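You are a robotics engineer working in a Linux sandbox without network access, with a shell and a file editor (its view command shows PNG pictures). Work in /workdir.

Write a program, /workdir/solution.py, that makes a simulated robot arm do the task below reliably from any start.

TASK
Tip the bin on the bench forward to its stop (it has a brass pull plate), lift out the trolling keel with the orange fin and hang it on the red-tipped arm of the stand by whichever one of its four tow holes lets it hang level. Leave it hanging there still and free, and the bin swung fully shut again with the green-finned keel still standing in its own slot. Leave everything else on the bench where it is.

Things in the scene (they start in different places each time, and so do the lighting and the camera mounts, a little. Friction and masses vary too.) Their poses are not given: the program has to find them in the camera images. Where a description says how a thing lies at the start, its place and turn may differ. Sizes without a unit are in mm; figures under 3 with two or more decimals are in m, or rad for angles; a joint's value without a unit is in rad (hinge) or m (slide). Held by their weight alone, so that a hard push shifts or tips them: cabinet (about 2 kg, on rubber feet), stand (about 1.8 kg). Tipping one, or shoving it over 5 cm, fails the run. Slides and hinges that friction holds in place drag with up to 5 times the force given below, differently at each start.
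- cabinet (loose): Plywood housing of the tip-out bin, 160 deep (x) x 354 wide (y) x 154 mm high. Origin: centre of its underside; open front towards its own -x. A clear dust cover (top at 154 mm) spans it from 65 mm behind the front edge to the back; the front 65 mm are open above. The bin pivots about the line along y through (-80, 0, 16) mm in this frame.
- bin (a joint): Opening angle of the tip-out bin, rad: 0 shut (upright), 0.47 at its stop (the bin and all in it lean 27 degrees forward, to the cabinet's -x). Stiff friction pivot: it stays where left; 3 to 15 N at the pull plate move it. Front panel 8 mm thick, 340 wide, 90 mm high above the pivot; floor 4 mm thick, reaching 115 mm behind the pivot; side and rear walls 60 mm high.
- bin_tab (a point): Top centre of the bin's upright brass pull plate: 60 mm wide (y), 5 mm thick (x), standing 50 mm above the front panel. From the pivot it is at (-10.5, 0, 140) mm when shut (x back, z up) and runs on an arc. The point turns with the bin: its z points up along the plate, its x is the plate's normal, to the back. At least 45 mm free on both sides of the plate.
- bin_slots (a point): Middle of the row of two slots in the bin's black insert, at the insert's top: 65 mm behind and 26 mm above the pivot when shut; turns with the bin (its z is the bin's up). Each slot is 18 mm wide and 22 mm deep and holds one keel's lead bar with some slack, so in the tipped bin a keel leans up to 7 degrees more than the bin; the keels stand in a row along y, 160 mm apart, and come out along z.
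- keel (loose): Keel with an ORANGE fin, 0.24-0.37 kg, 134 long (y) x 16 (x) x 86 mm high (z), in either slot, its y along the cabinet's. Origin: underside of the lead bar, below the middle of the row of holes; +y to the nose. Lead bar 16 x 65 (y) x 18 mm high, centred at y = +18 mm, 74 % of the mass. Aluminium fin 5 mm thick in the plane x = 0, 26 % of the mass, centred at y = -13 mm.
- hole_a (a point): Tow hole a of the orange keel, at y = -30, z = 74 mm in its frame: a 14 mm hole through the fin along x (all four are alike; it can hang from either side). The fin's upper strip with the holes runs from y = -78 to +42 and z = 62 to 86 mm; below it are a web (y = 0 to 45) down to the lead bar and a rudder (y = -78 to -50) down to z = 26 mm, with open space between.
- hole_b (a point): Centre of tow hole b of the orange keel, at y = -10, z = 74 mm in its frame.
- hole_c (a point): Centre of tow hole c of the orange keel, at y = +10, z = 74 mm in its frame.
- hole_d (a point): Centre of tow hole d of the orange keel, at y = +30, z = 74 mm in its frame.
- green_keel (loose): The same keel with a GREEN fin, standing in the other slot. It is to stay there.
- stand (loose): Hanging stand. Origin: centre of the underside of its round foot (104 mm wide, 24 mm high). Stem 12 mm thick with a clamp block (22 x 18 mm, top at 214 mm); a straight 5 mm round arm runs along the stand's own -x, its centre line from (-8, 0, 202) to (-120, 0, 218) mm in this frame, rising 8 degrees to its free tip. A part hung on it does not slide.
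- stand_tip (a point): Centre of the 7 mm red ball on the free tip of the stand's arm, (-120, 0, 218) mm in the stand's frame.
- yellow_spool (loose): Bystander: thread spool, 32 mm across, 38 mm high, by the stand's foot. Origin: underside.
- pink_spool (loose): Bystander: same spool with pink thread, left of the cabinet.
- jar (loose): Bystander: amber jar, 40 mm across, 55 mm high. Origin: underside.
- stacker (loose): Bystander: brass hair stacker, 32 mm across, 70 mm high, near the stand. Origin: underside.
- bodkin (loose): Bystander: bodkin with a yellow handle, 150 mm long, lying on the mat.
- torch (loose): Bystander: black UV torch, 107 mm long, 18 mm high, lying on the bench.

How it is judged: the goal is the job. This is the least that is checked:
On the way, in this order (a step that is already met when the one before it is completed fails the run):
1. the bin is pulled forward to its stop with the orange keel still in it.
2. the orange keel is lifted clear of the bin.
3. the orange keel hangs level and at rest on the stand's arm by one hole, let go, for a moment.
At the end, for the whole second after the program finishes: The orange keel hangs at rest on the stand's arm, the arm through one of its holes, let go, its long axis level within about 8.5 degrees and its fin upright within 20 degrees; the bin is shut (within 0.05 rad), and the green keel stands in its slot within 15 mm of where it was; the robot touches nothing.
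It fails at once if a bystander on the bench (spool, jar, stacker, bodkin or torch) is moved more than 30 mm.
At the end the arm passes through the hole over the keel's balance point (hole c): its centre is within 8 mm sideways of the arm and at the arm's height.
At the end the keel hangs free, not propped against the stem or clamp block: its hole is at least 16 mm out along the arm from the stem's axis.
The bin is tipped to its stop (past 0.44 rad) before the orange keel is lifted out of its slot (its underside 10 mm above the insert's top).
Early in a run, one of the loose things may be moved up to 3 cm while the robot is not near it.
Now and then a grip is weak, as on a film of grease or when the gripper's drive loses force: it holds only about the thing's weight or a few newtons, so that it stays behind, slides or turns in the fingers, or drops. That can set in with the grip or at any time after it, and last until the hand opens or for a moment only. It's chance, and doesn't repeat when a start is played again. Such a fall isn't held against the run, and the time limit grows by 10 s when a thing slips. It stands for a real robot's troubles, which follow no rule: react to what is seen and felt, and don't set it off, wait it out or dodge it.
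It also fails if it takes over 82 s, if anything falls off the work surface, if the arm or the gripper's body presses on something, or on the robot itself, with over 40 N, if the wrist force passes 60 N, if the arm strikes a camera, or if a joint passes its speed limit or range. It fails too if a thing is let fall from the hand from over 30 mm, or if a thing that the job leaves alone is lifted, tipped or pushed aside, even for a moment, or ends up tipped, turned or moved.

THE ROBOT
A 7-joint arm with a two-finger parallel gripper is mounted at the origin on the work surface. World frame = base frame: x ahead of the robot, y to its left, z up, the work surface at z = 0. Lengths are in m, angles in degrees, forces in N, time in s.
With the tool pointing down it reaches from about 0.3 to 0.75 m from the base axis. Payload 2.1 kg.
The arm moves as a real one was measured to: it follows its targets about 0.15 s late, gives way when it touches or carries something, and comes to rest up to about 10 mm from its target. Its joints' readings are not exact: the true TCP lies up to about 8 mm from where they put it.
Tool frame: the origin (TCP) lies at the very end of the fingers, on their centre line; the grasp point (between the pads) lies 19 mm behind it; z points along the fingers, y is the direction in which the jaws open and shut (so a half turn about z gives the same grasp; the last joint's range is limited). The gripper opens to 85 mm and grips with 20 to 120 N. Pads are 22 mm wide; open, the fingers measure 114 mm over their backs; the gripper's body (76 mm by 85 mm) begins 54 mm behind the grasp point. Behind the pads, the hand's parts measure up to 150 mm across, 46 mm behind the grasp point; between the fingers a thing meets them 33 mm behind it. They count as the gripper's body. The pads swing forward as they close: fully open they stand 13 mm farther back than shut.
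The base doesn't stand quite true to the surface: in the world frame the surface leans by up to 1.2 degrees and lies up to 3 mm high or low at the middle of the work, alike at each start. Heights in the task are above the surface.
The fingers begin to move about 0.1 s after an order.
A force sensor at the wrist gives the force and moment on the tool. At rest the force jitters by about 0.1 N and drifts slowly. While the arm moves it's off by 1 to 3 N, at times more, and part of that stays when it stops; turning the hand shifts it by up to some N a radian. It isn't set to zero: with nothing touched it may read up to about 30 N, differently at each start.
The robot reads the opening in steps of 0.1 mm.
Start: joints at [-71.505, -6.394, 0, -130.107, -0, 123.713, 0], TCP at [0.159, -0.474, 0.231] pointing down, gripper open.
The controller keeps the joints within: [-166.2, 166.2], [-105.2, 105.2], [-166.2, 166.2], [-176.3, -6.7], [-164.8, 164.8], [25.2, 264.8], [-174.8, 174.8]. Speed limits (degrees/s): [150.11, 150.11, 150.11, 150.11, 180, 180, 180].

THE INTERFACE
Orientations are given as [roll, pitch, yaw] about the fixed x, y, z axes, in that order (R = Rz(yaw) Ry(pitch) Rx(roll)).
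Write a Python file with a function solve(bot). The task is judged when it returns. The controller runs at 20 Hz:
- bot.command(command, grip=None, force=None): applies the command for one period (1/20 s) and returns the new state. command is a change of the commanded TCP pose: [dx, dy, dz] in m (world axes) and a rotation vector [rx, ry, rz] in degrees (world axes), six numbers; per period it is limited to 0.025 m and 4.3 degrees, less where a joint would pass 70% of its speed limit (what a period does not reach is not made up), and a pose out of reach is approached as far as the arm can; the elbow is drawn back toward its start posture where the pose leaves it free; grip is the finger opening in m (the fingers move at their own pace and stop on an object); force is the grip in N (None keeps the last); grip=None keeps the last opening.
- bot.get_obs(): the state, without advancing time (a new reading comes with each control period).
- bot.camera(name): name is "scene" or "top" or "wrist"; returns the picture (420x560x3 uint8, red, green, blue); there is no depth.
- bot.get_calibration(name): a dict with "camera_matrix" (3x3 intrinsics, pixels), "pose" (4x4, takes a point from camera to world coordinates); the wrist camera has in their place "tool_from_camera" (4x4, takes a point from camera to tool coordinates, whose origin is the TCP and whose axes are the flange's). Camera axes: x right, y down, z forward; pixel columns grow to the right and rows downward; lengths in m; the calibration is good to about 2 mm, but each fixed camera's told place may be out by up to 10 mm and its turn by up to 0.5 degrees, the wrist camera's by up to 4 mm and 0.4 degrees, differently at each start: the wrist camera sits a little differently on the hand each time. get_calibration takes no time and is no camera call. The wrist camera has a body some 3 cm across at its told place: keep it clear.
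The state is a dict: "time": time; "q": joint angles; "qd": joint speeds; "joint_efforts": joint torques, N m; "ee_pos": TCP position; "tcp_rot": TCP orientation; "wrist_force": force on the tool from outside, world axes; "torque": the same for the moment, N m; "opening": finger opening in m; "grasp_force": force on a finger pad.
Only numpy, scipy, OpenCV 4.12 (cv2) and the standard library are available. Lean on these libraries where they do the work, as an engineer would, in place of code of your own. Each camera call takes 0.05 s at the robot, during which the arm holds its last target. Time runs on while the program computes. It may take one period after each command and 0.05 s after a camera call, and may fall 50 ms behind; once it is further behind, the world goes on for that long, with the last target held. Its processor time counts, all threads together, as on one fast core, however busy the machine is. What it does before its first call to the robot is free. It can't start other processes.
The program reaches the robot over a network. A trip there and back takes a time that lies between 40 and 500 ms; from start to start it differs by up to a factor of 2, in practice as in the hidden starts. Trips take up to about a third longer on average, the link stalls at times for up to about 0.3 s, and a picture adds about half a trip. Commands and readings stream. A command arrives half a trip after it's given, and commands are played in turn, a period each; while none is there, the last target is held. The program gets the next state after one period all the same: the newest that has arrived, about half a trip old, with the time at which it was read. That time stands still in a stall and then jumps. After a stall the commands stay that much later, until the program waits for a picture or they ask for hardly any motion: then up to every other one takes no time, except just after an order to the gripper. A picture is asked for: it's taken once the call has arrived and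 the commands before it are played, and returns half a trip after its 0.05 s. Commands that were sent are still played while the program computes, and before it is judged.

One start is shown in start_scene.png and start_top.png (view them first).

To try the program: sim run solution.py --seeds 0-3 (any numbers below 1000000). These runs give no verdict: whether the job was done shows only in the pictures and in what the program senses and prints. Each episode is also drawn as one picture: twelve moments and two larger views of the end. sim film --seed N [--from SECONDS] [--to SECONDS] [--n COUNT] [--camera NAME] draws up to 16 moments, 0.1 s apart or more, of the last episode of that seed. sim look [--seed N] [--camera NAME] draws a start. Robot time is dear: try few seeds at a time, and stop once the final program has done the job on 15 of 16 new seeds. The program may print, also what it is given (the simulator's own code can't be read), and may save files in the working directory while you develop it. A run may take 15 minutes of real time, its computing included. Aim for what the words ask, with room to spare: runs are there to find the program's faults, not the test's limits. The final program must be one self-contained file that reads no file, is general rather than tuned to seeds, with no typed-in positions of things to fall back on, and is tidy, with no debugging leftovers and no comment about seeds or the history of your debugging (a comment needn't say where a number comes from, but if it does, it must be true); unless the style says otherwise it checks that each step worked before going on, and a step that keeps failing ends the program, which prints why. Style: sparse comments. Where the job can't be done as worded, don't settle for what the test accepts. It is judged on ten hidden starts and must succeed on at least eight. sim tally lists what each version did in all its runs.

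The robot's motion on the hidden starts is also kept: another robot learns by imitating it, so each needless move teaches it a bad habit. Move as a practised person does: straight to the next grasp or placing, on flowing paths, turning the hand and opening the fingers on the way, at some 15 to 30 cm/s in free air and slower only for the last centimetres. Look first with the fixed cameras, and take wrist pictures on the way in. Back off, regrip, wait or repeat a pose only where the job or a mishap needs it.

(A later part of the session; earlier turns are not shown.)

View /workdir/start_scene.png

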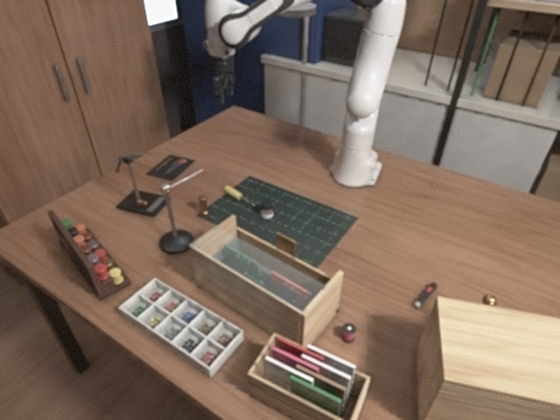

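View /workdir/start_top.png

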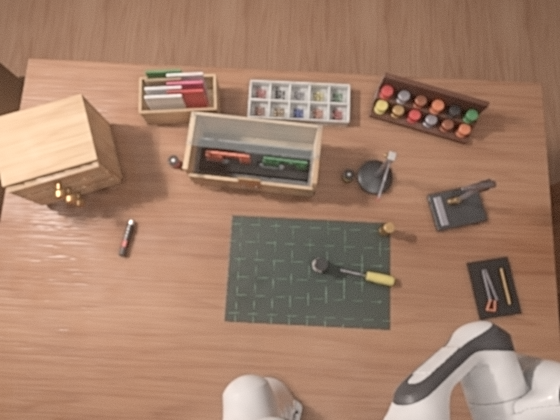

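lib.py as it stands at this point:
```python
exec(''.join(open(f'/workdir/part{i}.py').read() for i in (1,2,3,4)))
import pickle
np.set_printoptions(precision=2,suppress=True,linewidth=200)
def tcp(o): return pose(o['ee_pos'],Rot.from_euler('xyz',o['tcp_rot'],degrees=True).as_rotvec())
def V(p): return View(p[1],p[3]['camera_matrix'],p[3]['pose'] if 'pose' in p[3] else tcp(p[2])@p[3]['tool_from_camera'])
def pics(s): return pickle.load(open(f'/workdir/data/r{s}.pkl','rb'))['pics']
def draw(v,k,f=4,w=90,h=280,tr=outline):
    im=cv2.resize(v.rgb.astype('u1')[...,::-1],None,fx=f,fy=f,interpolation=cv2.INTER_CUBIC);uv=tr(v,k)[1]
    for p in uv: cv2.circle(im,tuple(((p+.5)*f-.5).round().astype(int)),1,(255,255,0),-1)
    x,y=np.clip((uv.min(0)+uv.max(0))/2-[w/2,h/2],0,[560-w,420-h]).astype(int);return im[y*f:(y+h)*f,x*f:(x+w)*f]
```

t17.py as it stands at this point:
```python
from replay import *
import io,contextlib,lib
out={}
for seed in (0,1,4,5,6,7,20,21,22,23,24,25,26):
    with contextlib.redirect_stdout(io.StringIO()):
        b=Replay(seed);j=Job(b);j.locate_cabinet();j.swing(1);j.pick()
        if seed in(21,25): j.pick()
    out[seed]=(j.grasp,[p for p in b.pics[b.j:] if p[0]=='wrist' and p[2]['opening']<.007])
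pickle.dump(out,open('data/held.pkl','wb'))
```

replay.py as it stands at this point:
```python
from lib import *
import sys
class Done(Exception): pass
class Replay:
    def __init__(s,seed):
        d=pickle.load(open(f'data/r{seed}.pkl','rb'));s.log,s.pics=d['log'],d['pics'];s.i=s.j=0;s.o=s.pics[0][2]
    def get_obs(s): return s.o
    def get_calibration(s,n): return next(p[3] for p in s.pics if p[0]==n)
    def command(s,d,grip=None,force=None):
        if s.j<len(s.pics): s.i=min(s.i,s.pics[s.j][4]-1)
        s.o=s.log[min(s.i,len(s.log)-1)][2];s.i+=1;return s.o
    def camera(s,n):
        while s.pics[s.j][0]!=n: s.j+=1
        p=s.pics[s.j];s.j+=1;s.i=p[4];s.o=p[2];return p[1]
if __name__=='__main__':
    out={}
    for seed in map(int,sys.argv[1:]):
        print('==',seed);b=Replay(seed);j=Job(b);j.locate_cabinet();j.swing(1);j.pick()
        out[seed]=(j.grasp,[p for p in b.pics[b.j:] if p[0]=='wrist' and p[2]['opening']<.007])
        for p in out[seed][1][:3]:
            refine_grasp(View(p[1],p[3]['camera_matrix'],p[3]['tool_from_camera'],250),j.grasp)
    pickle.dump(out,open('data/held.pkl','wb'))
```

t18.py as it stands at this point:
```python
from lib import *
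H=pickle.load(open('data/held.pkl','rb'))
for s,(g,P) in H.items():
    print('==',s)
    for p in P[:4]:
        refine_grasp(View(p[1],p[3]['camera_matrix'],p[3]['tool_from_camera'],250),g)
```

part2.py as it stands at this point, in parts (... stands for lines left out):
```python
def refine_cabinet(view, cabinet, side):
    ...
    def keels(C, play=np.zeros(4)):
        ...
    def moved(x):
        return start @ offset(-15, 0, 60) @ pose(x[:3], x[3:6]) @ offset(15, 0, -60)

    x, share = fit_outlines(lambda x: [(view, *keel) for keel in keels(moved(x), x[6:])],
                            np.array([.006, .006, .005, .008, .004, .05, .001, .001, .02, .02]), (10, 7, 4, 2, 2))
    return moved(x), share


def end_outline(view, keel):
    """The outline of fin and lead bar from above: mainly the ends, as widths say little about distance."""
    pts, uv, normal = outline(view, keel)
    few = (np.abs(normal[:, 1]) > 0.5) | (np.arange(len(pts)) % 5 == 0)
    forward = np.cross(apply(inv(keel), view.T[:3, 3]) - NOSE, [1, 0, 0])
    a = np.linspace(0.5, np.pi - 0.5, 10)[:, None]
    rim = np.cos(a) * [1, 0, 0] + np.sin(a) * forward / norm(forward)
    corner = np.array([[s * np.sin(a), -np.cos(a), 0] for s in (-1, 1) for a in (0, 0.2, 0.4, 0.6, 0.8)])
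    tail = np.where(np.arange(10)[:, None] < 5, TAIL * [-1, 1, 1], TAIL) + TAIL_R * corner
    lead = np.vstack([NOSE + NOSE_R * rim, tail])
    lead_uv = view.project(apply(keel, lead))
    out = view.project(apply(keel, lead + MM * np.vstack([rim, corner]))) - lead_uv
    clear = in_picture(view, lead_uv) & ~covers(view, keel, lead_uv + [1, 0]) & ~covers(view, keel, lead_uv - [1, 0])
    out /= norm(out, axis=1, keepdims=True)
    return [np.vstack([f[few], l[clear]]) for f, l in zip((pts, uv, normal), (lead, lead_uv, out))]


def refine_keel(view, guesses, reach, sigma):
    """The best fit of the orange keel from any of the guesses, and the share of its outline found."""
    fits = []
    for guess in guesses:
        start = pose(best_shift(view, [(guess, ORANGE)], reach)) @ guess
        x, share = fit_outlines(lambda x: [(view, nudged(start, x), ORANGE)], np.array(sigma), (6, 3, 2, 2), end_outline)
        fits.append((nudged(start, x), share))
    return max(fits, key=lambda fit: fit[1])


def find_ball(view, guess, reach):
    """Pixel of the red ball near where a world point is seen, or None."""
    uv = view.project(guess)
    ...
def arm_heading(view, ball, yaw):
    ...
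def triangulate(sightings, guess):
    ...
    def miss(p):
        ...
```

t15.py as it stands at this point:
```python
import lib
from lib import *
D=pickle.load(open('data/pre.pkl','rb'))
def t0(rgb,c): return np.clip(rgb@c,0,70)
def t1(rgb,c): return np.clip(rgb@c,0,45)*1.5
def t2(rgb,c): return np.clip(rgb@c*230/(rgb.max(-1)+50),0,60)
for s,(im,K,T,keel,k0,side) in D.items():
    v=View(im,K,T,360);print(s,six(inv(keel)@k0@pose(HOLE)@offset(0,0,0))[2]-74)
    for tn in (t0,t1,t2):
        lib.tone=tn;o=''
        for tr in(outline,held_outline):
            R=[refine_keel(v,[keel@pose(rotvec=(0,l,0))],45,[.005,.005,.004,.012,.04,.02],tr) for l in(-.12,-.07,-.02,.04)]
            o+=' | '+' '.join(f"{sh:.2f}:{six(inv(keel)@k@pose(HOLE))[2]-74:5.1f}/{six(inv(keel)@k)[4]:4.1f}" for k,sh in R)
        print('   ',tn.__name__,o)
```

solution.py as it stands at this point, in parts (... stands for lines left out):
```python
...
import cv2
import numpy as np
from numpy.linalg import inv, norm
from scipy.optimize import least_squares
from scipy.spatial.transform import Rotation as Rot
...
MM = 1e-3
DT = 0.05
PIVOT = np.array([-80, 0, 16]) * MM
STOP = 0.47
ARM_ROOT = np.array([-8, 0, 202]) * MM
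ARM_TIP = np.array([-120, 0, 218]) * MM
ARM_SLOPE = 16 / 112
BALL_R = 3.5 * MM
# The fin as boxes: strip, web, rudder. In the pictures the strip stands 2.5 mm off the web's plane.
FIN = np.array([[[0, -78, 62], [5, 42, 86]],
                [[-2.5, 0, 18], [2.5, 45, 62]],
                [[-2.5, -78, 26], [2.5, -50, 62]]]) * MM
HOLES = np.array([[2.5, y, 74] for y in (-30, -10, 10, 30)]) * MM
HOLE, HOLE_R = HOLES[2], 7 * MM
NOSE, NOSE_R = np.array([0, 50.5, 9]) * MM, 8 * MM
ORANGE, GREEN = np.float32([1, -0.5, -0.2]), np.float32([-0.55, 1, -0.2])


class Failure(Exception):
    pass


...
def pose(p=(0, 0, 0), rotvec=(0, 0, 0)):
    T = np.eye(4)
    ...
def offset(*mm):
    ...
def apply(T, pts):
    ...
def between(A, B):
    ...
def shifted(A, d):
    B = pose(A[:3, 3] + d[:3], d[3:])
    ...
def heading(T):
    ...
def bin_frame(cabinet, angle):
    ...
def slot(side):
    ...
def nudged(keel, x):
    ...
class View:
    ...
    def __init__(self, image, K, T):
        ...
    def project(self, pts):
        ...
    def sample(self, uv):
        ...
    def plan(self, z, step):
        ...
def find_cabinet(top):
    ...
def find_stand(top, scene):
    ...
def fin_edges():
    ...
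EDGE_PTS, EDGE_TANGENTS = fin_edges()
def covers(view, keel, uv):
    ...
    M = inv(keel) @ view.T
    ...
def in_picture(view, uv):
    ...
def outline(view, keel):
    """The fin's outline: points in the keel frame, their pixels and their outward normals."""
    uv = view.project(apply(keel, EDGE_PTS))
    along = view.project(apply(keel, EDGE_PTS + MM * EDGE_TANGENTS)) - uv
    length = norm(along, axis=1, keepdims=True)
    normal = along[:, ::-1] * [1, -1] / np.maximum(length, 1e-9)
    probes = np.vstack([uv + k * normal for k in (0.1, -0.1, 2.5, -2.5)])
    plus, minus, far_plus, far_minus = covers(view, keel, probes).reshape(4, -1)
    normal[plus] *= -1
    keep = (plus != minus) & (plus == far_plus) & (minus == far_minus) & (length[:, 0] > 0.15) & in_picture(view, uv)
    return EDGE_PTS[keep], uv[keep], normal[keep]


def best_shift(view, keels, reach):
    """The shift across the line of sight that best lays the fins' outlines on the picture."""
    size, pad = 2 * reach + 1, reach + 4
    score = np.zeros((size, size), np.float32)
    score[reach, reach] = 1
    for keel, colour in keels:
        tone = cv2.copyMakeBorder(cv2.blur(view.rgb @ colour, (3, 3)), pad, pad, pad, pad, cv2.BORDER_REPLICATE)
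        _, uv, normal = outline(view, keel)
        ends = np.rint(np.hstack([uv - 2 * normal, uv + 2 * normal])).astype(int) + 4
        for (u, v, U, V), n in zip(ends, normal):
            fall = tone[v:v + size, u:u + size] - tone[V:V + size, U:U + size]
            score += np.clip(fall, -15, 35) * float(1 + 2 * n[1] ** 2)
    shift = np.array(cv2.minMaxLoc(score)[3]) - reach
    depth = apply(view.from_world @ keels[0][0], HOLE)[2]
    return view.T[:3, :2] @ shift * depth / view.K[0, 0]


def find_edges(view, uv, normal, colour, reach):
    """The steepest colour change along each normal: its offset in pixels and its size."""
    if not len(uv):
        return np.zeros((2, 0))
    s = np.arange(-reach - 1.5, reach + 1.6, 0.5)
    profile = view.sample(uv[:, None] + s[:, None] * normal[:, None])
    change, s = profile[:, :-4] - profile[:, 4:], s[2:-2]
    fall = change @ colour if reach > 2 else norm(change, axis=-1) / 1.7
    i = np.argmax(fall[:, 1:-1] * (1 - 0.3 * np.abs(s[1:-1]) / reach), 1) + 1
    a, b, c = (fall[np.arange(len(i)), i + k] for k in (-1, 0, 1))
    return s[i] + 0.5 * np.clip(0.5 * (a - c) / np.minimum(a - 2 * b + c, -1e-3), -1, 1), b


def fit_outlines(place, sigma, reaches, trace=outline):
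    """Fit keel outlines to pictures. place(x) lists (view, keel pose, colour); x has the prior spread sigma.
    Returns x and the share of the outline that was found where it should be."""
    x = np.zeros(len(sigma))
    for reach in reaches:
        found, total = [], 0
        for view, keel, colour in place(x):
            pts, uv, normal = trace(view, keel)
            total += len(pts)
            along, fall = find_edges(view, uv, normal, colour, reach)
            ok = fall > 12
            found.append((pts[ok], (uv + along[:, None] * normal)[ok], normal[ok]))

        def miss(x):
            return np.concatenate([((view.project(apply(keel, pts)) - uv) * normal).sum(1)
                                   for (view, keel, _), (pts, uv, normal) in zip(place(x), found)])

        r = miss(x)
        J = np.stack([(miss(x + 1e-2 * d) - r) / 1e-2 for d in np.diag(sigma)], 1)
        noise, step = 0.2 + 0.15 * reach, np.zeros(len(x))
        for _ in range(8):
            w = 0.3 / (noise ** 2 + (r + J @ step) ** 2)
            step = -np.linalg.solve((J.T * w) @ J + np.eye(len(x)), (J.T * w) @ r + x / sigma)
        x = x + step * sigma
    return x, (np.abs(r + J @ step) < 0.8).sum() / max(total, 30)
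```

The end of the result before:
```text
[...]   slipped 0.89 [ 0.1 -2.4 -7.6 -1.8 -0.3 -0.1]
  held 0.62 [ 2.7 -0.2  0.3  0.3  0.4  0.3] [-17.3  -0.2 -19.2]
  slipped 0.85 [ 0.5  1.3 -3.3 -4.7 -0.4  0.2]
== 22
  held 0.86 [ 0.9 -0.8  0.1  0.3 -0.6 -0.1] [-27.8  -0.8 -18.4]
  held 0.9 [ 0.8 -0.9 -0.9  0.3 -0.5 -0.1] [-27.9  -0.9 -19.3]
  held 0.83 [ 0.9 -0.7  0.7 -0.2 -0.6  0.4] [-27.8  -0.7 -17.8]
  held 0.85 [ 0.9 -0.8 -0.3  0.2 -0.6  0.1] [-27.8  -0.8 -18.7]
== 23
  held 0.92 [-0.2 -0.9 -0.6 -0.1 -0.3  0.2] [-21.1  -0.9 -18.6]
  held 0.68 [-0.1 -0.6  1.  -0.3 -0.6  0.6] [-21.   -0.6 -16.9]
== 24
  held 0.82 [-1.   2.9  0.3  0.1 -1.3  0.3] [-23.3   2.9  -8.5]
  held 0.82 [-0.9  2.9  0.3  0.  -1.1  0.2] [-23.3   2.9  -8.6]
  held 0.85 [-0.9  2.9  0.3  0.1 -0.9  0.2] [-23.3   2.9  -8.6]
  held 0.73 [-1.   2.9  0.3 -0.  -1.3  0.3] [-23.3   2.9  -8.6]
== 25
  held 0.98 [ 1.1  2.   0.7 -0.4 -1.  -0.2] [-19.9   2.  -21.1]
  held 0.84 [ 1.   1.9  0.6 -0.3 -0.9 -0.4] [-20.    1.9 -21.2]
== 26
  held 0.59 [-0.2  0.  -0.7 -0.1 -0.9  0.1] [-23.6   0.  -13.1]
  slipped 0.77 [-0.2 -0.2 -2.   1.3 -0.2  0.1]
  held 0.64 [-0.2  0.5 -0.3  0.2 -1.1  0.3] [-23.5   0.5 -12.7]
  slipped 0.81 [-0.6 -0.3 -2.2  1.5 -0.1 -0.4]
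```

```bash
cd /workdir && cat > t19.py <<'E'
from lib import *
H=pickle.load(open('data/held.pkl','rb'));ims=[]
for s,(g,P) in H.items():
    if s in (1,24): continue
    p=P[1];v=View(p[1],p[3]['camera_matrix'],p[3]['tool_from_camera'],250)
    k,_=refine_grasp(v,g)
    im=cv2.resize(p[1][20:260,:,::-1],None,fx=5,fy=5,interpolation=cv2.INTER_CUBIC)
    uv=np.vstack([end_outline(v,k)[1],v.project(apply(k,np.array([[x,42,86] for x in(1,2.5,4)])*MM))])
    for q in uv: cv2.circle(im,tuple(((q+.5-[0,20])*5-.5).round().astype(int)),1,(255,0,0),-1)
    c=int(uv[:,0].mean()*5);ims.append(im[:,c-90:c+90].copy());cv2.putText(ims[-1],str(s),(5,25),0,.8,(255,255,255),2)
cv2.imwrite('t.png',np.hstack(ims))
E
python3 t19.py >/dev/null
```

View /workdir/t.png

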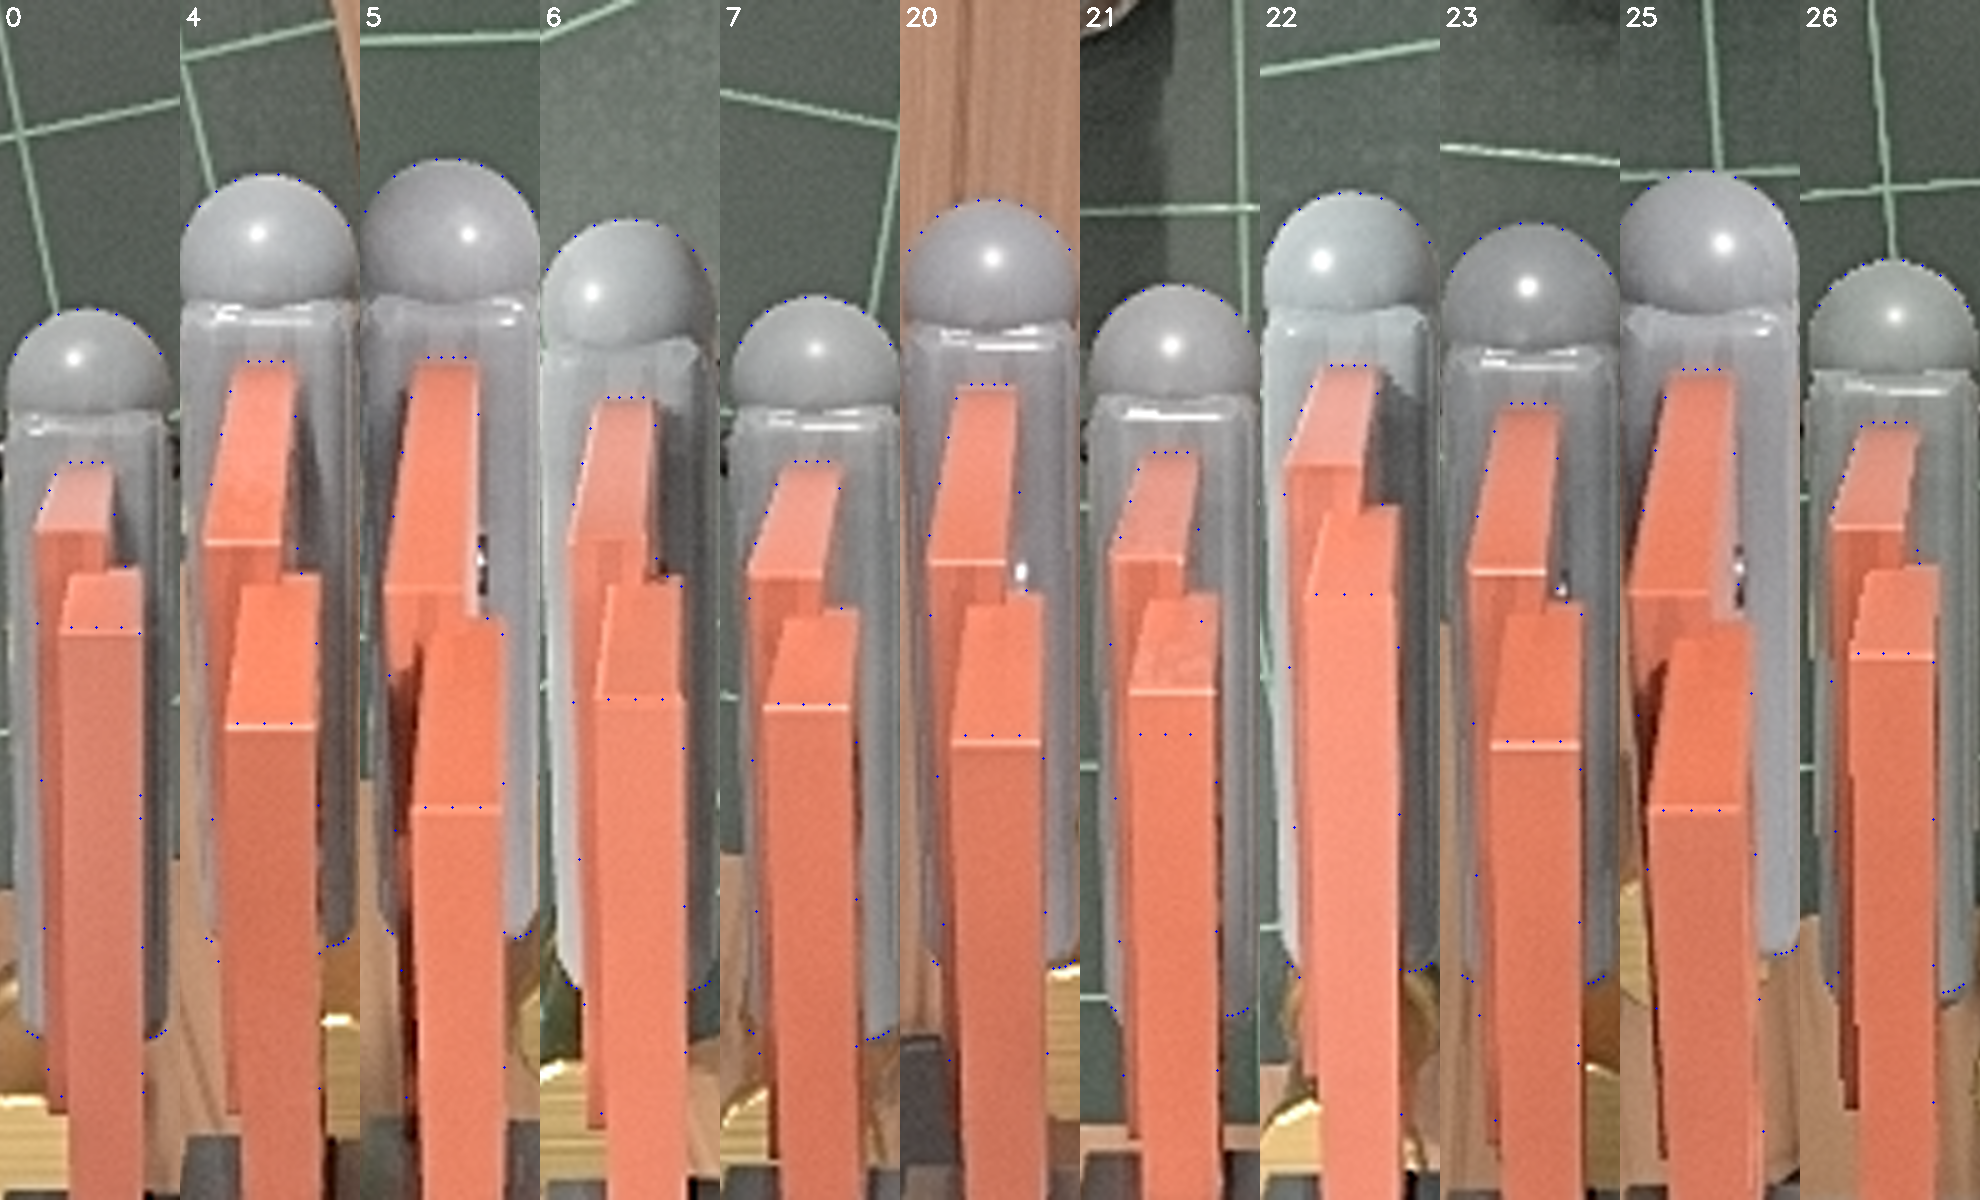

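```bash
cd /workdir && python3 - <<'E'
p=open('part1.py').read()
p=p.replace('''ORANGE, GREEN = np''','''CREASE = np.array([[x, 42, 86] for x in (1, 2, 3, 4)] + [[x, 45, 62] for x in (-1.2, 0, 1.2)]) * MM
FIN_EDGE, LEAD_EDGE, CREASE_EDGE = range(3)
ORANGE, GREEN = np''')
p=p.replace('"""The fin\'s outline: points in the keel frame, their pixels and their outward normals."""','"""The fin\'s outline: points in the keel frame, their pixels, outward normals and kinds of edge."""')
p=p.replace("return EDGE_PTS[keep], uv[keep], normal[keep]","return EDGE_PTS[keep], uv[keep], normal[keep], np.full(keep.sum(), FIN_EDGE)")
p=p.replace("_, uv, normal = outline(view, keel)","_, uv, normal, _ = outline(view, keel)")
old=p[p.index("def find_edges"):p.index("    i = np.argmax(fall[:, 1:-1]")]
p=p.replace(old,'''def find_edges(view, uv, normal, colour, reach, kind=FIN_EDGE):
    """The steepest colour change along each normal: its offset in pixels and its size."""
    if not len(uv):
        return np.zeros((2, 0))
    s = np.arange(-reach - 3.5, reach + 3.6, 0.5)
    profile = view.sample(uv[:, None] + s[:, None] * normal[:, None])
    inner, middle, outer, s = profile[:, 4:-8], profile[:, 6:-6], profile[:, 8:-4], s[6:-6]
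    contrast = norm(inner - outer, axis=-1) / 1.7
    fin = tone(inner, colour) - tone(outer, colour) if reach > 2 else contrast
    # A thin line in the background has no contrast over a wider span.
    lead = np.minimum(contrast, norm(profile[:, :-12] - profile[:, 12:], axis=-1))
    lead *= np.clip(2 - tone(inner, colour) / 18, 0, 1)
    crease = (norm(middle - inner, axis=-1) + norm(middle - outer, axis=-1)) / 1.7 * (tone(outer, colour) > 30)
    fall = np.choose(np.reshape(kind, (-1, 1)), [fin, lead, crease])
''')
p=p.replace("pts, uv, normal = trace(view, keel)","pts, uv, normal, kind = trace(view, keel)").replace("reach, grey=pts[:, 2] < 17.5 * MM)","reach, kind)")
open('part1.py','w').write(p)
p=open('part2.py').read()
old=p[p.index("def end_outline"):p.index("def refine_keel")]
p=p.replace(old,'''def end_outline(view, keel):
    """The edges of fin and lead bar seen from above: mainly the ends, as widths say little about distance."""
    def edge(pts, outward, kind):
        uv = view.project(apply(keel, pts))
        normal = view.project(apply(keel, pts + MM * outward)) - uv
        if kind == CREASE_EDGE:
            seen = covers(view, keel, uv - [0, 3])
        else:
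            seen = ~covers(view, keel, uv + [1, 0]) & ~covers(view, keel, uv - [1, 0])
        seen &= in_picture(view, uv)
        return pts[seen], uv[seen], (normal / norm(normal, axis=1, keepdims=True))[seen], np.full(seen.sum(), kind)

    fin = outline(view, keel)
    few = (np.abs(fin[2][:, 1]) > 0.5) | (np.arange(len(fin[2])) % 5 == 0)
    forward = np.cross(apply(inv(keel), view.T[:3, 3]) - NOSE, [1, 0, 0])
    a = np.linspace(0.5, np.pi - 0.5, 10)[:, None]
    rim = np.cos(a) * [1, 0, 0] + np.sin(a) * forward / norm(forward)
    corner = np.array([[s * np.sin(a), -np.cos(a), 0] for s in (-1, 1) for a in (0, 0.2, 0.4, 0.6, 0.8)])
    tail = np.repeat([TAIL * [-1, 1, 1], TAIL], 5, axis=0) + TAIL_R * corner
    parts = ([f[few] for f in fin], edge(NOSE + NOSE_R * rim, rim, LEAD_EDGE), edge(tail, corner, LEAD_EDGE),
             edge(CREASE, np.array([0, 1, 0]), CREASE_EDGE))
    return [np.concatenate(column) for column in zip(*parts)]


''')
open('part2.py','w').write(p)
E
python3 t17.py; python3 t18.py; python3 replay.py 0 1 4 5 6 7 20 21 22 23 24 25 26 | grep -e ^keel; python3 t17.py
```

```text
== 0
  held 0.8 [-0.  -1.9 -0.4 -0.5 -0.9  0.1] [-23.2  -1.9 -12.2]
  held 0.82 [-0.2 -1.8  0.1 -0.2 -0.8 -0.3] [-23.3  -1.8 -11.7]
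== 1
  held 0.94 [-0.6  2.   0.3  0.  -0.4 -0.2] [-22.2   2.   -4.3]
  held 0.91 [-0.6  2.   0.3  0.  -0.4 -0.1] [-22.2   2.   -4.3]
== 4
  held 0.78 [-0.1 -0.2 -0.   0.1  0.   0.1] [-22.7  -0.2 -17.6]
  held 0.81 [-0.2 -0.2  0.2 -0.  -0.   0.1] [-22.7  -0.2 -17.4]
== 5
  held 0.72 [ 0.2 -1.4  1.4  0.1 -0.3  0.3] [-19.9  -1.4 -18.7]
  held 0.77 [ 0.1 -1.7  0.6 -0.  -0.1  0.1] [-20.   -1.7 -19.6]
== 6
  held 0.77 [-0.7 -1.8  0.1 -0.1  0.2 -0.4] [-23.   -1.8 -18.9]
  held 0.8 [-0.8 -1.8  0.  -0.1  0.3 -0.4] [-23.1  -1.8 -18.9]
== 7
  held 0.81 [-0.6  0.8 -0.6 -0.   0.1 -0.1] [-20.7   0.8 -17.2]
  held 0.83 [-0.3  1.3  1.7 -0.1 -0.2  0.4] [-20.4   1.3 -14.8]
== 20
  held 0.78 [-0.4 -0.8  0.4 -0.1 -0.2 -0.2] [-21.5  -0.8 -17. ]
  held 0.78 [-0.4 -0.8 -0.3  0.  -0.  -0.4] [-21.5  -0.8 -17.7]
== 21
  held 0.48 [ 1.8 -0.2 -0.7  0.7  1.2 -0.2] [-18.   -0.2 -19.9]
  slipped 0.75 [ 0.3  0.6 -4.6 -4.2 -0.4  0.1]
  held 0.31 [ 1.3 -0.2 -0.   0.5  0.7  0. ] [-18.5  -0.2 -19.3]
  slipped 0.85 [ 0.1 -0.5 -8.3 -3.7 -0.3 -0. ]
  held 0.58 [ 2.5 -0.1  0.2  0.4  0.5  0.4] [-17.3  -0.1 -19. ]
  slipped 0.88 [ 0.5  1.  -3.2 -4.4 -0.4  0.3]
== 22
  held 0.69 [ 0.8 -0.8 -0.2  0.4 -0.6 -0.1] [-27.4  -0.8 -18.5]
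  held 0.76 [ 0.7 -0.8 -1.   0.4 -0.5 -0.1] [-27.5  -0.8 -19.3]
  held 0.65 [ 0.7 -0.6  0.7 -0.1 -0.5  0.4] [-27.5  -0.6 -17.6]
  held 0.69 [ 0.7 -0.7 -0.1  0.2 -0.4  0.1] [-27.6  -0.7 -18.5]
== 23
  held 0.8 [-0.4 -0.8 -0.4 -0.  -0.1  0.2] [-20.9  -0.8 -18.4]
  held 0.74 [-0.3 -0.8  1.3 -0.2 -0.4  0.3] [-20.7  -0.8 -16.8]
== 24
  held 0.66 [-1.   2.9  0.4  0.1 -1.3  0.4] [-23.3   2.9  -8.5]
  held 0.77 [-1.   2.9  0.3  0.1 -1.   0.2] [-23.3   2.9  -8.5]
  held 0.79 [-1.   2.9  0.3  0.1 -0.9  0.2] [-23.3   2.9  -8.5]
  held 0.7 [-1.   2.9  0.3 -0.  -1.4  0.3] [-23.3   2.9  -8.5]
== 25
  held 0.84 [ 0.   1.9  0.9 -0.2 -0.2 -0.4] [-19.8   1.9 -20.6]
  held 0.73 [-0.   1.8  0.5 -0.3 -0.1 -0.4] [-19.9   1.8 -21. ]
== 26
  held 0.72 [ 0.2  0.1 -0.8 -0.2 -1.   0. ] [-23.2   0.1 -13.1]
  held 0.69 [ 0.3  0.5 -0.2  0.2 -1.5  0.4] [-23.1   0.5 -12.5]
keel [-3.6  1.7  2.1  0.3 -1.1  0.4] 0.6 roll 0.05
keel [-2.   1.2 -2.5 -0.1 -1.3  0.2] 0.89 roll -0.26
keel [-2.   2.7  1.7  0.3 -1.6 -0. ] 0.92 roll 0.25
keel [ 0.1  1.5 -1.7  0.7 -2.2  0.2] 0.73 roll 0.31
keel [-1.6  6.4  1.7  0.6 -1.8  0.2] 0.86 roll 0.18
keel [-2.5  2.9  1.   0.4 -1.8  0.2] 0.92 roll 0.11
keel [-1.3  4.9  2.2  0.2 -1.7 -0.6] 0.8 roll 0.23
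keel [-3.9  5.4  1.3  0.7 -1.9  0.2] 0.72 roll 0.2
keel [-2.9  4.2  1.7  0.5 -1.3  0.2] 0.76 roll 0.14
keel [-2.5  6.3  1.9  0.6 -1.5 -0.3] 0.73 roll 0.21
keel [-2.6  2.8 -1.4  0.2 -1.5  0.4] 0.81 roll -0.3
keel [-0.9  3.2 -3.   1.  -1.5 -0.4] 0.73 roll 0.29
keel [-6.8  4.5  0.4 -0.5 -0.2  0.3] 0.72 roll 0.12
```

```bash
cd /workdir && sed -i 's/\[\[x, 42, 86\] for/[[x, 41.7, 85.7] for/; s/\[\[x, 45, 62\] for/[[x, 44.7, 61.7] for/' part1.py && cat > t15.py <<'E'
import lib
from lib import *
D=pickle.load(open('data/pre.pkl','rb'));ims=[]
for s,(im,K,T,keel,k0,side) in D.items():
    v=View(im,K,T)
    R=[refine_keel(v,[keel@pose(rotvec=(0,l,0))],45,[.005,.005,.004,.012,.04,.02]) for l in(-.11,-.07,-.035,0)]
    print(s,' | '.join(f"{sh:.2f}:{six(inv(keel)@k@pose(HOLE))[2]-74:5.1f}/{six(inv(keel)@k)[4]:4.1f}/{six(inv(keel)@k)[3]:4.1f}" for k,sh in R))
    k=max(R,key=lambda r:r[1])[0]
    pts,uv,n,kind=end_outline(v,k);a,f=find_edges(v,uv,n,ORANGE,2,kind);print('       ',a[kind==2].round(1),f[kind==2].round())
    if s in(26,0,22,21,25): ims.append(draw(v,k,5,60,330,end_outline))
cv2.imwrite('t.png',np.hstack(ims))
E
python3 t15.py; python3 t17.py; python3 t18.py | awk '{printf "%s %s; ", $1,$2} END{print ""}'
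```

View /workdir/t.png

```text
1 0.92: -1.8/-1.2/-0.1 | 0.82: -1.5/-1.1/-0.1 | 0.85: -1.3/-1.0/-0.1 | 0.85: -0.9/-0.9/-0.1
        [] []
20 0.71:  2.2/-2.2/ 0.0 | 0.79:  2.3/-1.8/ 0.0 | 0.80:  2.7/-1.5/ 0.1 | 0.33:  0.3/-1.5/-0.0
        [-0.   0.  -0.  -0.1 -1.  -0.1 -0.2] [22. 23. 18. 10. 13. 15. 30.]
21 0.79:  1.1/-2.1/ 0.7 | 0.72:  1.1/-2.0/ 0.7 | 0.77:  1.1/-2.0/ 0.8 | 0.79:  1.2/-1.9/ 0.8
        [ 2.5 -1.5 -0.5 -1.5 -0.5 -0.6 -0.6] [26.  5.  3.  6. 50. 44. 56.]
22 0.77:  2.3/-1.3/ 0.3 | 0.70:  2.3/-1.3/ 0.2 | 0.76:  2.4/-1.2/ 0.2 | 0.70:  1.8/-0.5/-0.0
        [ 0.   0.   0.   0.  -0.4 -0.4 -0.4] [67. 69. 67. 68. 69. 67. 73.]
23 0.74:  1.0/-1.9/ 0.5 | 0.75:  1.0/-1.9/ 0.4 | 0.73:  1.1/-1.8/ 0.6 | 0.73:  1.3/-1.6/ 0.6
        [ 0.4  0.4 -0.4 -0.5 -0.2 -0.1 -0.2] [41. 41. 45. 45. 26. 28. 31.]
24 0.82: -1.4/-1.5/ 0.1 | 0.80: -0.9/-1.3/ 0.2 | 0.78: -0.9/-1.2/ 0.1 | 0.78: -0.8/-1.1/ 0.1
        [] []
25 0.57: -4.6/-3.7/ 0.2 | 0.79: -2.9/-1.8/ 0.9 | 0.81: -2.9/-1.8/ 0.9 | 0.78: -2.8/-1.4/ 0.9
        [-0.2 -0.2 -0.5  0.5 -0.6 -0.5 -0.6] [18. 14. 16. 19. 29. 40. 33.]
26 0.69:  1.9/-1.7/ 0.4 | 0.72:  2.0/-1.6/ 0.5 | 0.69:  2.0/-1.5/ 0.4 | 0.71:  1.9/-1.4/ 0.3
        [ 2.   0.5  0.3  0.1 -0.9 -0.1 -0.1] [105.   5.   4.   5.  23.  38.  54.]
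0 0.68:  2.2/-1.2/ 0.1 | 0.64:  2.1/-1.0/ 0.1 | 0.56:  2.6/-1.0/ 0.5 | 0.39:  1.5/-0.1/ 0.0
        [ 0.  -0.1 -0.1  0.2 -0.2 -0.4 -0.5] [50. 55. 41. 39. 10.  9. 19.]
4 0.90:  1.7/-1.7/ 0.2 | 0.90:  1.7/-1.5/ 0.2 | 0.93:  1.7/-1.6/ 0.2 | 0.92:  1.7/-1.5/ 0.2
        [ 0.1  0.5  0.3  0.4 -0.1 -1.  -1. ] [28. 26. 27. 35. 30. 28. 19.]
5 0.74: -1.6/-2.2/ 0.6 | 0.74: -1.5/-2.1/ 0.7 | 0.73: -1.5/-2.0/ 0.6 | 0.54: -1.7/ 0.7/ 0.4
        [-0.1 -0.  -0.   0.  -0.9 -1.1 -1. ] [ 9. 24. 33. 15. 25. 21.  9.]
6 0.77:  1.8/-1.9/ 0.4 | 0.83:  1.9/-1.8/ 0.5 | 0.83:  1.9/-1.7/ 0.5 | 0.77:  1.9/-1.7/ 0.5
        [-0.  -0.   0.   0.  -0.3 -0.3  0.1] [28. 32. 35. 33. 39. 30. 35.]
7 0.92:  1.7/-1.8/ 0.1 | 0.92:  1.7/-1.7/ 0.1 | 0.90:  1.7/-1.5/ 0.1 | 0.87:  1.7/-1.5/ 0.1
        [-0.   0.   0.1  0.  -0.1 -0.1 -0. ] [44. 44. 41. 44. 41. 32. 46.]
== 0; held 0.8; held 0.78; == 1; held 0.76; held 0.74; == 4; held 0.83; held 0.81; == 5; held 0.62; slipped 0.76; held 0.78; == 6; held 0.77; held 0.81; == 7; held 0.83; held 0.81; == 20; held 0.76; held 0.74; == 21; held 0.53; slipped 0.83; held 0.35; slipped 0.92; held 0.42; slipped 0.87; == 22; held 0.76; held 0.8; held 0.75; held 0.72; == 23; held 0.76; held 0.69; == 24; held 0.69; held 0.78; held 0.72; held 0.69; == 25; held 0.83; held 0.71; == 26; held 0.83; held 0.77;
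```

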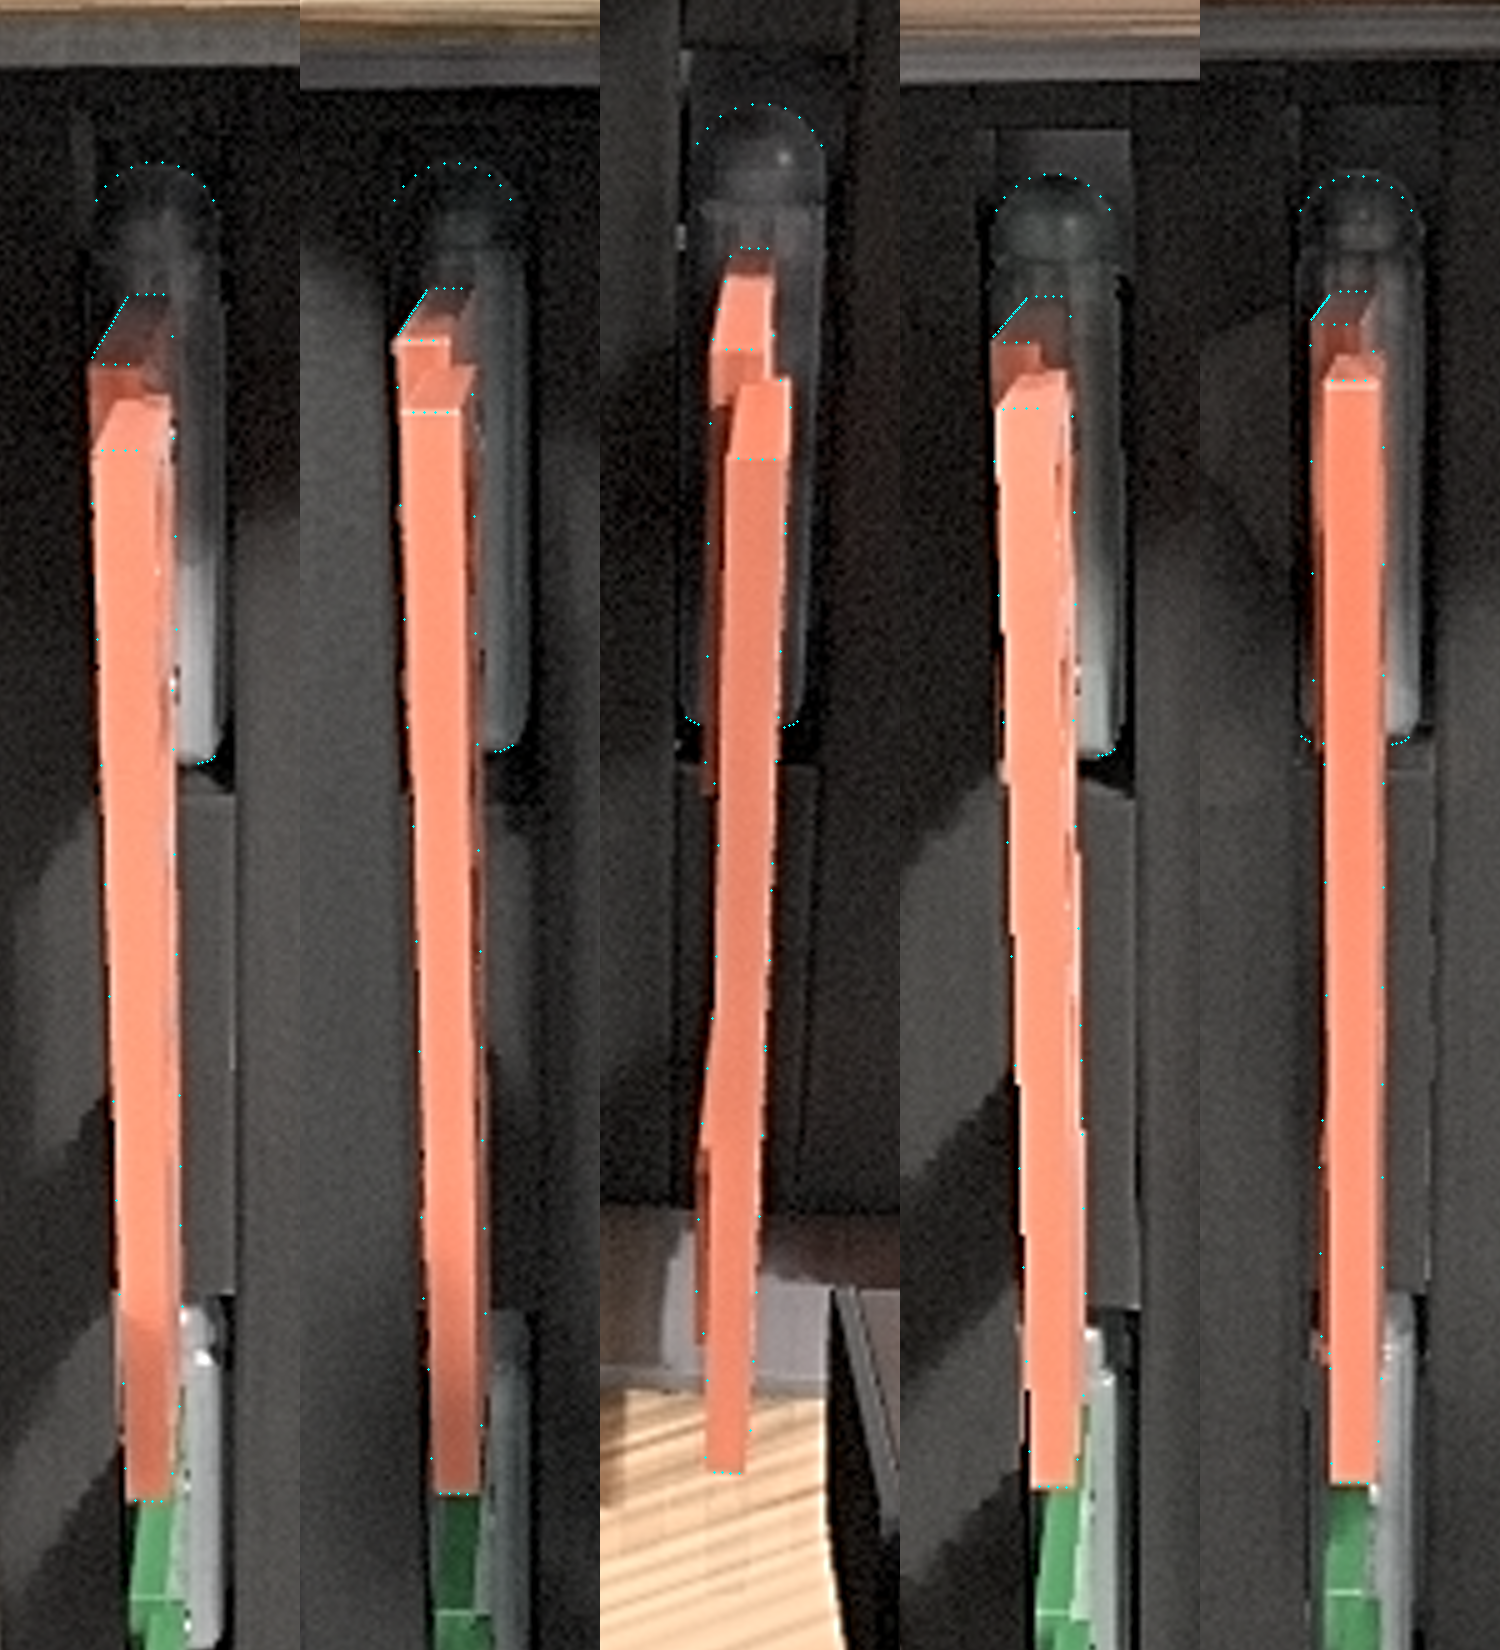

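```bash
cd /workdir && cat > t20.py <<'E'
from lib import *
import sys
L=pickle.load(open(f'data/r{sys.argv[1]}.pkl','rb'))['log'];t0,t1,k=map(float,sys.argv[2:5])
for i,(d,g,o) in enumerate(L):
    if t0<o['time']<t1 and i%k==0: print(round(o['time'],2),(o['ee_pos']*1e3).round(),round(o['opening']*1e3,1),round(o['grasp_force'],1),o['wrist_force'].round(1),np.round(o['torque'],2))
E
python3 t20.py 21 11.2 12.8 1; echo; python3 t20.py 21 14.3 18.6 2; echo; python3 t20.py 25 10.2 11.6 1
```

```text
11.22 [608. 182. 129.] 28.1 0.0 [-4.   4.6 -1.3] [0.07 0.5  0.19]
11.27 [611. 183. 123.] 28.1 0.0 [-3.8  4.  -1.7] [0.09 0.5  0.19]
11.32 [612. 183. 119.] 28.1 0.0 [-3.8  4.2 -1.7] [0.07 0.49 0.19]
11.37 [614. 184. 116.] 28.1 0.0 [-3.6  4.6 -1.1] [0.08 0.49 0.18]
11.42 [615. 184. 114.] 28.1 0.0 [-4.3  4.6 -0.8] [0.08 0.48 0.2 ]
11.47 [615. 184. 113.] 28.1 0.0 [-4.3  4.7 -1. ] [0.08 0.49 0.18]
11.52 [615. 184. 113.] 28.1 0.0 [-4.7  4.6 -0.3] [0.04 0.51 0.17]
11.83 [616. 185. 114.] 3.2 80.0 [-9.   2.9  3.6] [-0.41  1.19 -0.1 ]
11.88 [616. 185. 114.] 3.2 80.1 [-8.9  3.2  3.5] [-0.32  1.25 -0.06]
11.93 [616. 185. 114.] 3.2 80.1 [-8.9  3.1  3.4] [-0.33  1.24 -0.09]
11.98 [616. 184. 114.] 3.2 79.9 [-8.   3.4  1.4] [-0.26  1.29 -0.03]
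12.03 [616. 184. 114.] 3.2 80.1 [-7.9  4.2  1. ] [-0.07  1.33  0.07]
12.08 [616. 184. 114.] 4.5 20.6 [-5.4  4.6 -2.1] [0.12 1.   0.18]
12.13 [616. 184. 114.] 4.7 16.0 [-5.2  4.6 -1.9] [0.15 0.95 0.2 ]
12.18 [616. 184. 114.] 4.7 14.9 [-4.5  4.8 -2.3] [0.13 0.77 0.2 ]
12.23 [615. 184. 115.] 4.7 14.5 [-3.9  4.7 -2.2] [0.13 0.57 0.17]
12.28 [614. 184. 116.] 4.7 13.6 [-3.8  4.3 -2.1] [0.14 0.46 0.17]
12.33 [613. 183. 119.] 4.7 12.2 [-3.7  4.3 -2.2] [0.11 0.62 0.17]
12.38 [611. 182. 123.] 4.7 10.7 [-3.6  4.2 -2.1] [0.08 0.61 0.17]
12.43 [609. 181. 128.] 4.7 8.9 [-3.7  3.8 -2. ] [0.06 0.61 0.17]
12.48 [607. 180. 133.] 4.3 12.4 [-4.3  4.6 -2. ] [0.1  0.6  0.18]
12.53 [604. 179. 138.] 0.5 0.0 [-4.8  4.  -1.2] [0.05 0.51 0.16]
12.58 [602. 179. 145.] 0.0 0.0 [-4.3  4.3 -0.5] [0.07 0.48 0.18]
12.63 [598. 178. 152.] 0.0 0.0 [-5.9  3.9 -1.2] [0.05 0.49 0.18]
12.68 [595. 177. 159.] 0.0 0.0 [-5.2  4.9 -0.3] [0.03 0.51 0.17]
12.73 [594. 177. 166.] 6.0 0.0 [-3.8  4.8  0.9] [0.07 0.43 0.19]
12.78 [593. 177. 172.] 13.3 0.0 [-3.9  5.5  0.8] [0.07 0.4  0.2 ]

14.38 [614. 183. 121.] 28.1 0.0 [-4.1  4.4 -1.2] [0.08 0.5  0.19]
14.47 [617. 184. 114.] 28.1 0.0 [-3.8  4.7 -1. ] [0.07 0.49 0.19]
14.57 [618. 185. 111.] 28.1 0.0 [-4.1  4.4 -0.6] [0.08 0.48 0.19]
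14.94 [617. 187. 111.] 3.5 80.4 [-8.7  2.8  3.7] [-0.52  0.71 -0.13]
15.04 [617. 187. 111.] 3.5 79.8 [-7.1  3.7  1.1] [-0.16  1.06  0.04]
15.14 [617. 187. 111.] 3.5 79.8 [-6.8  4.1  0.1] [-0.04  1.12  0.11]
15.24 [617. 187. 112.] 3.5 79.5 [-6.2  4.6 -1.7] [0.15 1.22 0.18]
15.34 [616. 186. 113.] 3.5 79.1 [-3.6  5.5 -4.7] [0.42 0.84 0.34]
15.44 [614. 185. 117.] 3.5 79.1 [-3.2  5.4 -4.8] [0.56 0.93 0.4 ]
15.54 [610. 184. 125.] 3.5 79.1 [-3.   5.7 -4.7] [0.45 0.87 0.35]
15.64 [605. 182. 135.] 3.5 79.1 [-3.8  4.7 -3.4] [0.09 0.85 0.18]
15.74 [598. 179. 148.] 3.5 79.1 [-2.4  4.4 -3. ] [0.07 0.84 0.18]
15.84 [591. 178. 161.] 3.5 79.1 [-3.8  4.6 -2.9] [0.11 0.79 0.19]
15.94 [586. 176. 175.] 3.5 79.1 [-5.3  4.1 -3.2] [0.12 0.72 0.17]
16.04 [584. 175. 189.] 3.5 79.1 [-4.3  4.3 -3.1] [0.14 0.58 0.2 ]
16.14 [582. 174. 201.] 3.5 79.1 [-4.   4.5 -4. ] [0.2  0.46 0.21]
16.24 [580. 172. 213.] 3.5 79.2 [-4.5  5.  -3.8] [0.17 0.4  0.19]
16.34 [580. 171. 223.] 3.5 79.2 [-3.7  5.  -3.3] [0.26 0.23 0.22]
16.44 [580. 168. 231.] 3.5 79.1 [-3.7  5.4 -4.3] [0.41 0.04 0.27]
16.54 [577. 160. 239.] 3.5 79.2 [-3.9  5.2 -3.7] [0.4  0.07 0.24]
16.64 [572. 146. 245.] 3.5 79.2 [-3.7  5.4 -2.8] [ 0.43 -0.03  0.24]
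16.74 [566. 126. 248.] 3.5 79.2 [-3.6  4.7 -2.8] [ 0.47 -0.31  0.28]
16.84 [556. 102. 250.] 3.5 79.2 [-4.5  5.2 -3.6] [ 0.37 -0.13  0.25]
16.94 [543.  75. 250.] 3.5 79.3 [-4.1  4.  -3.6] [ 0.32 -0.13  0.25]
17.04 [529.  45. 251.] 3.5 79.3 [-3.1  4.5 -2.1] [ 0.28 -0.13  0.25]
17.14 [514.  15. 251.] 3.5 79.3 [-3.4  4.2 -2.7] [ 0.23 -0.12  0.24]
17.24 [499. -15. 252.] 3.5 79.3 [-4.4  3.6 -2.2] [ 0.2  -0.1   0.24]
17.34 [485. -42. 252.] 3.5 79.3 [-4.3  4.1 -4.1] [ 0.2  -0.1   0.26]
17.44 [474. -69. 251.] 3.5 79.3 [-5.2  4.3 -3.4] [ 0.27 -0.1   0.25]
17.54 [463. -97. 250.] 3.5 79.3 [-3.6  3.5 -3.4] [ 0.29 -0.11  0.24]
17.64 [ 455. -127.  246.] 3.5 79.2 [-4.8  3.9 -3.1] [ 0.19 -0.09  0.25]
17.74 [ 448. -155.  242.] 3.5 79.3 [-4.4  3.1 -3.5] [ 0.07 -0.08  0.24]
17.84 [ 443. -176.  238.] 3.5 79.3 [-5.8  2.4 -2.7] [-0.   -0.04  0.25]
17.94 [ 442. -190.  232.] 3.5 79.2 [-4.8  2.7 -3.6] [ 0.07 -0.11  0.26]
18.04 [ 442. -196.  227.] 3.5 79.2 [-4.3  3.3 -3.7] [ 0.12 -0.13  0.26]
18.14 [ 443. -197.  226.] 4.3 37.4 [-4.8  4.  -3.5] [ 0.28 -0.1   0.25]
18.24 [ 445. -196.  227.] 3.2 81.3 [-4.6  3.4 -3.5] [-0.11 -0.2   0.28]
18.34 [ 446. -195.  228.] 3.2 81.3 [-4.7  4.3 -3.5] [ 0.26 -0.16  0.26]
18.58 [ 447. -196.  229.] 3.2 81.3 [-4.6  4.2 -3.5] [ 0.24 -0.14  0.26]

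10.21 [578.  -6. 106.] 28.1 0.0 [ 0.6 -5.7  0.4] [0.52 0.5  0.14]
10.26 [578.  -6. 106.] 28.1 0.0 [ 0.4 -5.5  0.4] [0.52 0.52 0.14]
10.31 [579.  -6. 107.] 28.1 0.0 [ 0.5 -5.7  0.4] [0.51 0.51 0.13]
10.36 [579.  -6. 107.] 28.1 0.0 [ 0.6 -5.7  0.3] [0.52 0.51 0.15]
10.63 [581.  -7. 110.] 3.5 80.6 [ 1.  -6.   0.1] [0.54 0.45 0.19]
10.68 [581.  -7. 110.] 3.5 78.8 [ 0.8 -6.1 -1.3] [0.49 0.45 0.16]
10.73 [581.  -7. 110.] 3.5 78.8 [ 0.9 -6.  -1.2] [0.56 0.48 0.18]
10.78 [581.  -7. 110.] 3.5 78.8 [ 1.  -6.  -0.9] [0.52 0.44 0.19]
10.83 [581.  -7. 110.] 3.5 78.9 [ 1.5 -6.1 -0.2] [0.45 0.23 0.21]
10.88 [581.  -7. 110.] 4.3 39.7 [ 2.1 -5.7 -1.9] [0.69 0.24 0.31]
10.93 [581.  -7. 110.] 4.8 9.0 [ 1.6 -5.8 -0.7] [0.57 0.33 0.21]
10.98 [581.  -7. 111.] 4.9 7.0 [ 1.2 -6.1 -0.6] [0.57 0.36 0.18]
11.03 [579.  -7. 114.] 4.9 6.5 [ 1.2 -6.2 -0.7] [0.55 0.26 0.21]
11.07 [578.  -7. 117.] 4.9 5.8 [ 1.4 -6.2 -1. ] [0.52 0.35 0.18]
11.13 [575.  -7. 121.] 4.8 5.0 [ 1.  -6.2 -0.6] [0.52 0.46 0.15]
11.18 [573.  -7. 125.] 4.8 4.4 [ 1.1 -6.6 -0.1] [0.53 0.53 0.14]
11.23 [570.  -7. 130.] 4.8 4.2 [ 1.3 -5.8 -0. ] [0.57 0.58 0.12]
11.28 [566.  -6. 135.] 0.9 0.0 [ 0.7 -5.9 -0.7] [0.54 0.52 0.13]
11.33 [563.  -6. 141.] 0.0 0.0 [ 0.4 -5.5 -0.3] [0.55 0.51 0.14]
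11.38 [560.  -7. 147.] 0.0 0.0 [ 1.5 -5.4  0.1] [0.55 0.52 0.14]
11.43 [558.  -7. 154.] 0.5 0.0 [ 0.1 -6.2  0.9] [0.49 0.53 0.11]
11.48 [556.  -8. 160.] 7.2 0.0 [ 0.5 -6.7  1.5] [0.48 0.46 0.13]
11.53 [556.  -7. 165.] 13.3 0.0 [ 0.8 -6.4  1.8] [0.47 0.44 0.13]
11.58 [555.  -7. 169.] 22.1 0.0 [ 0.3 -5.9  1.7] [0.48 0.44 0.15]
```

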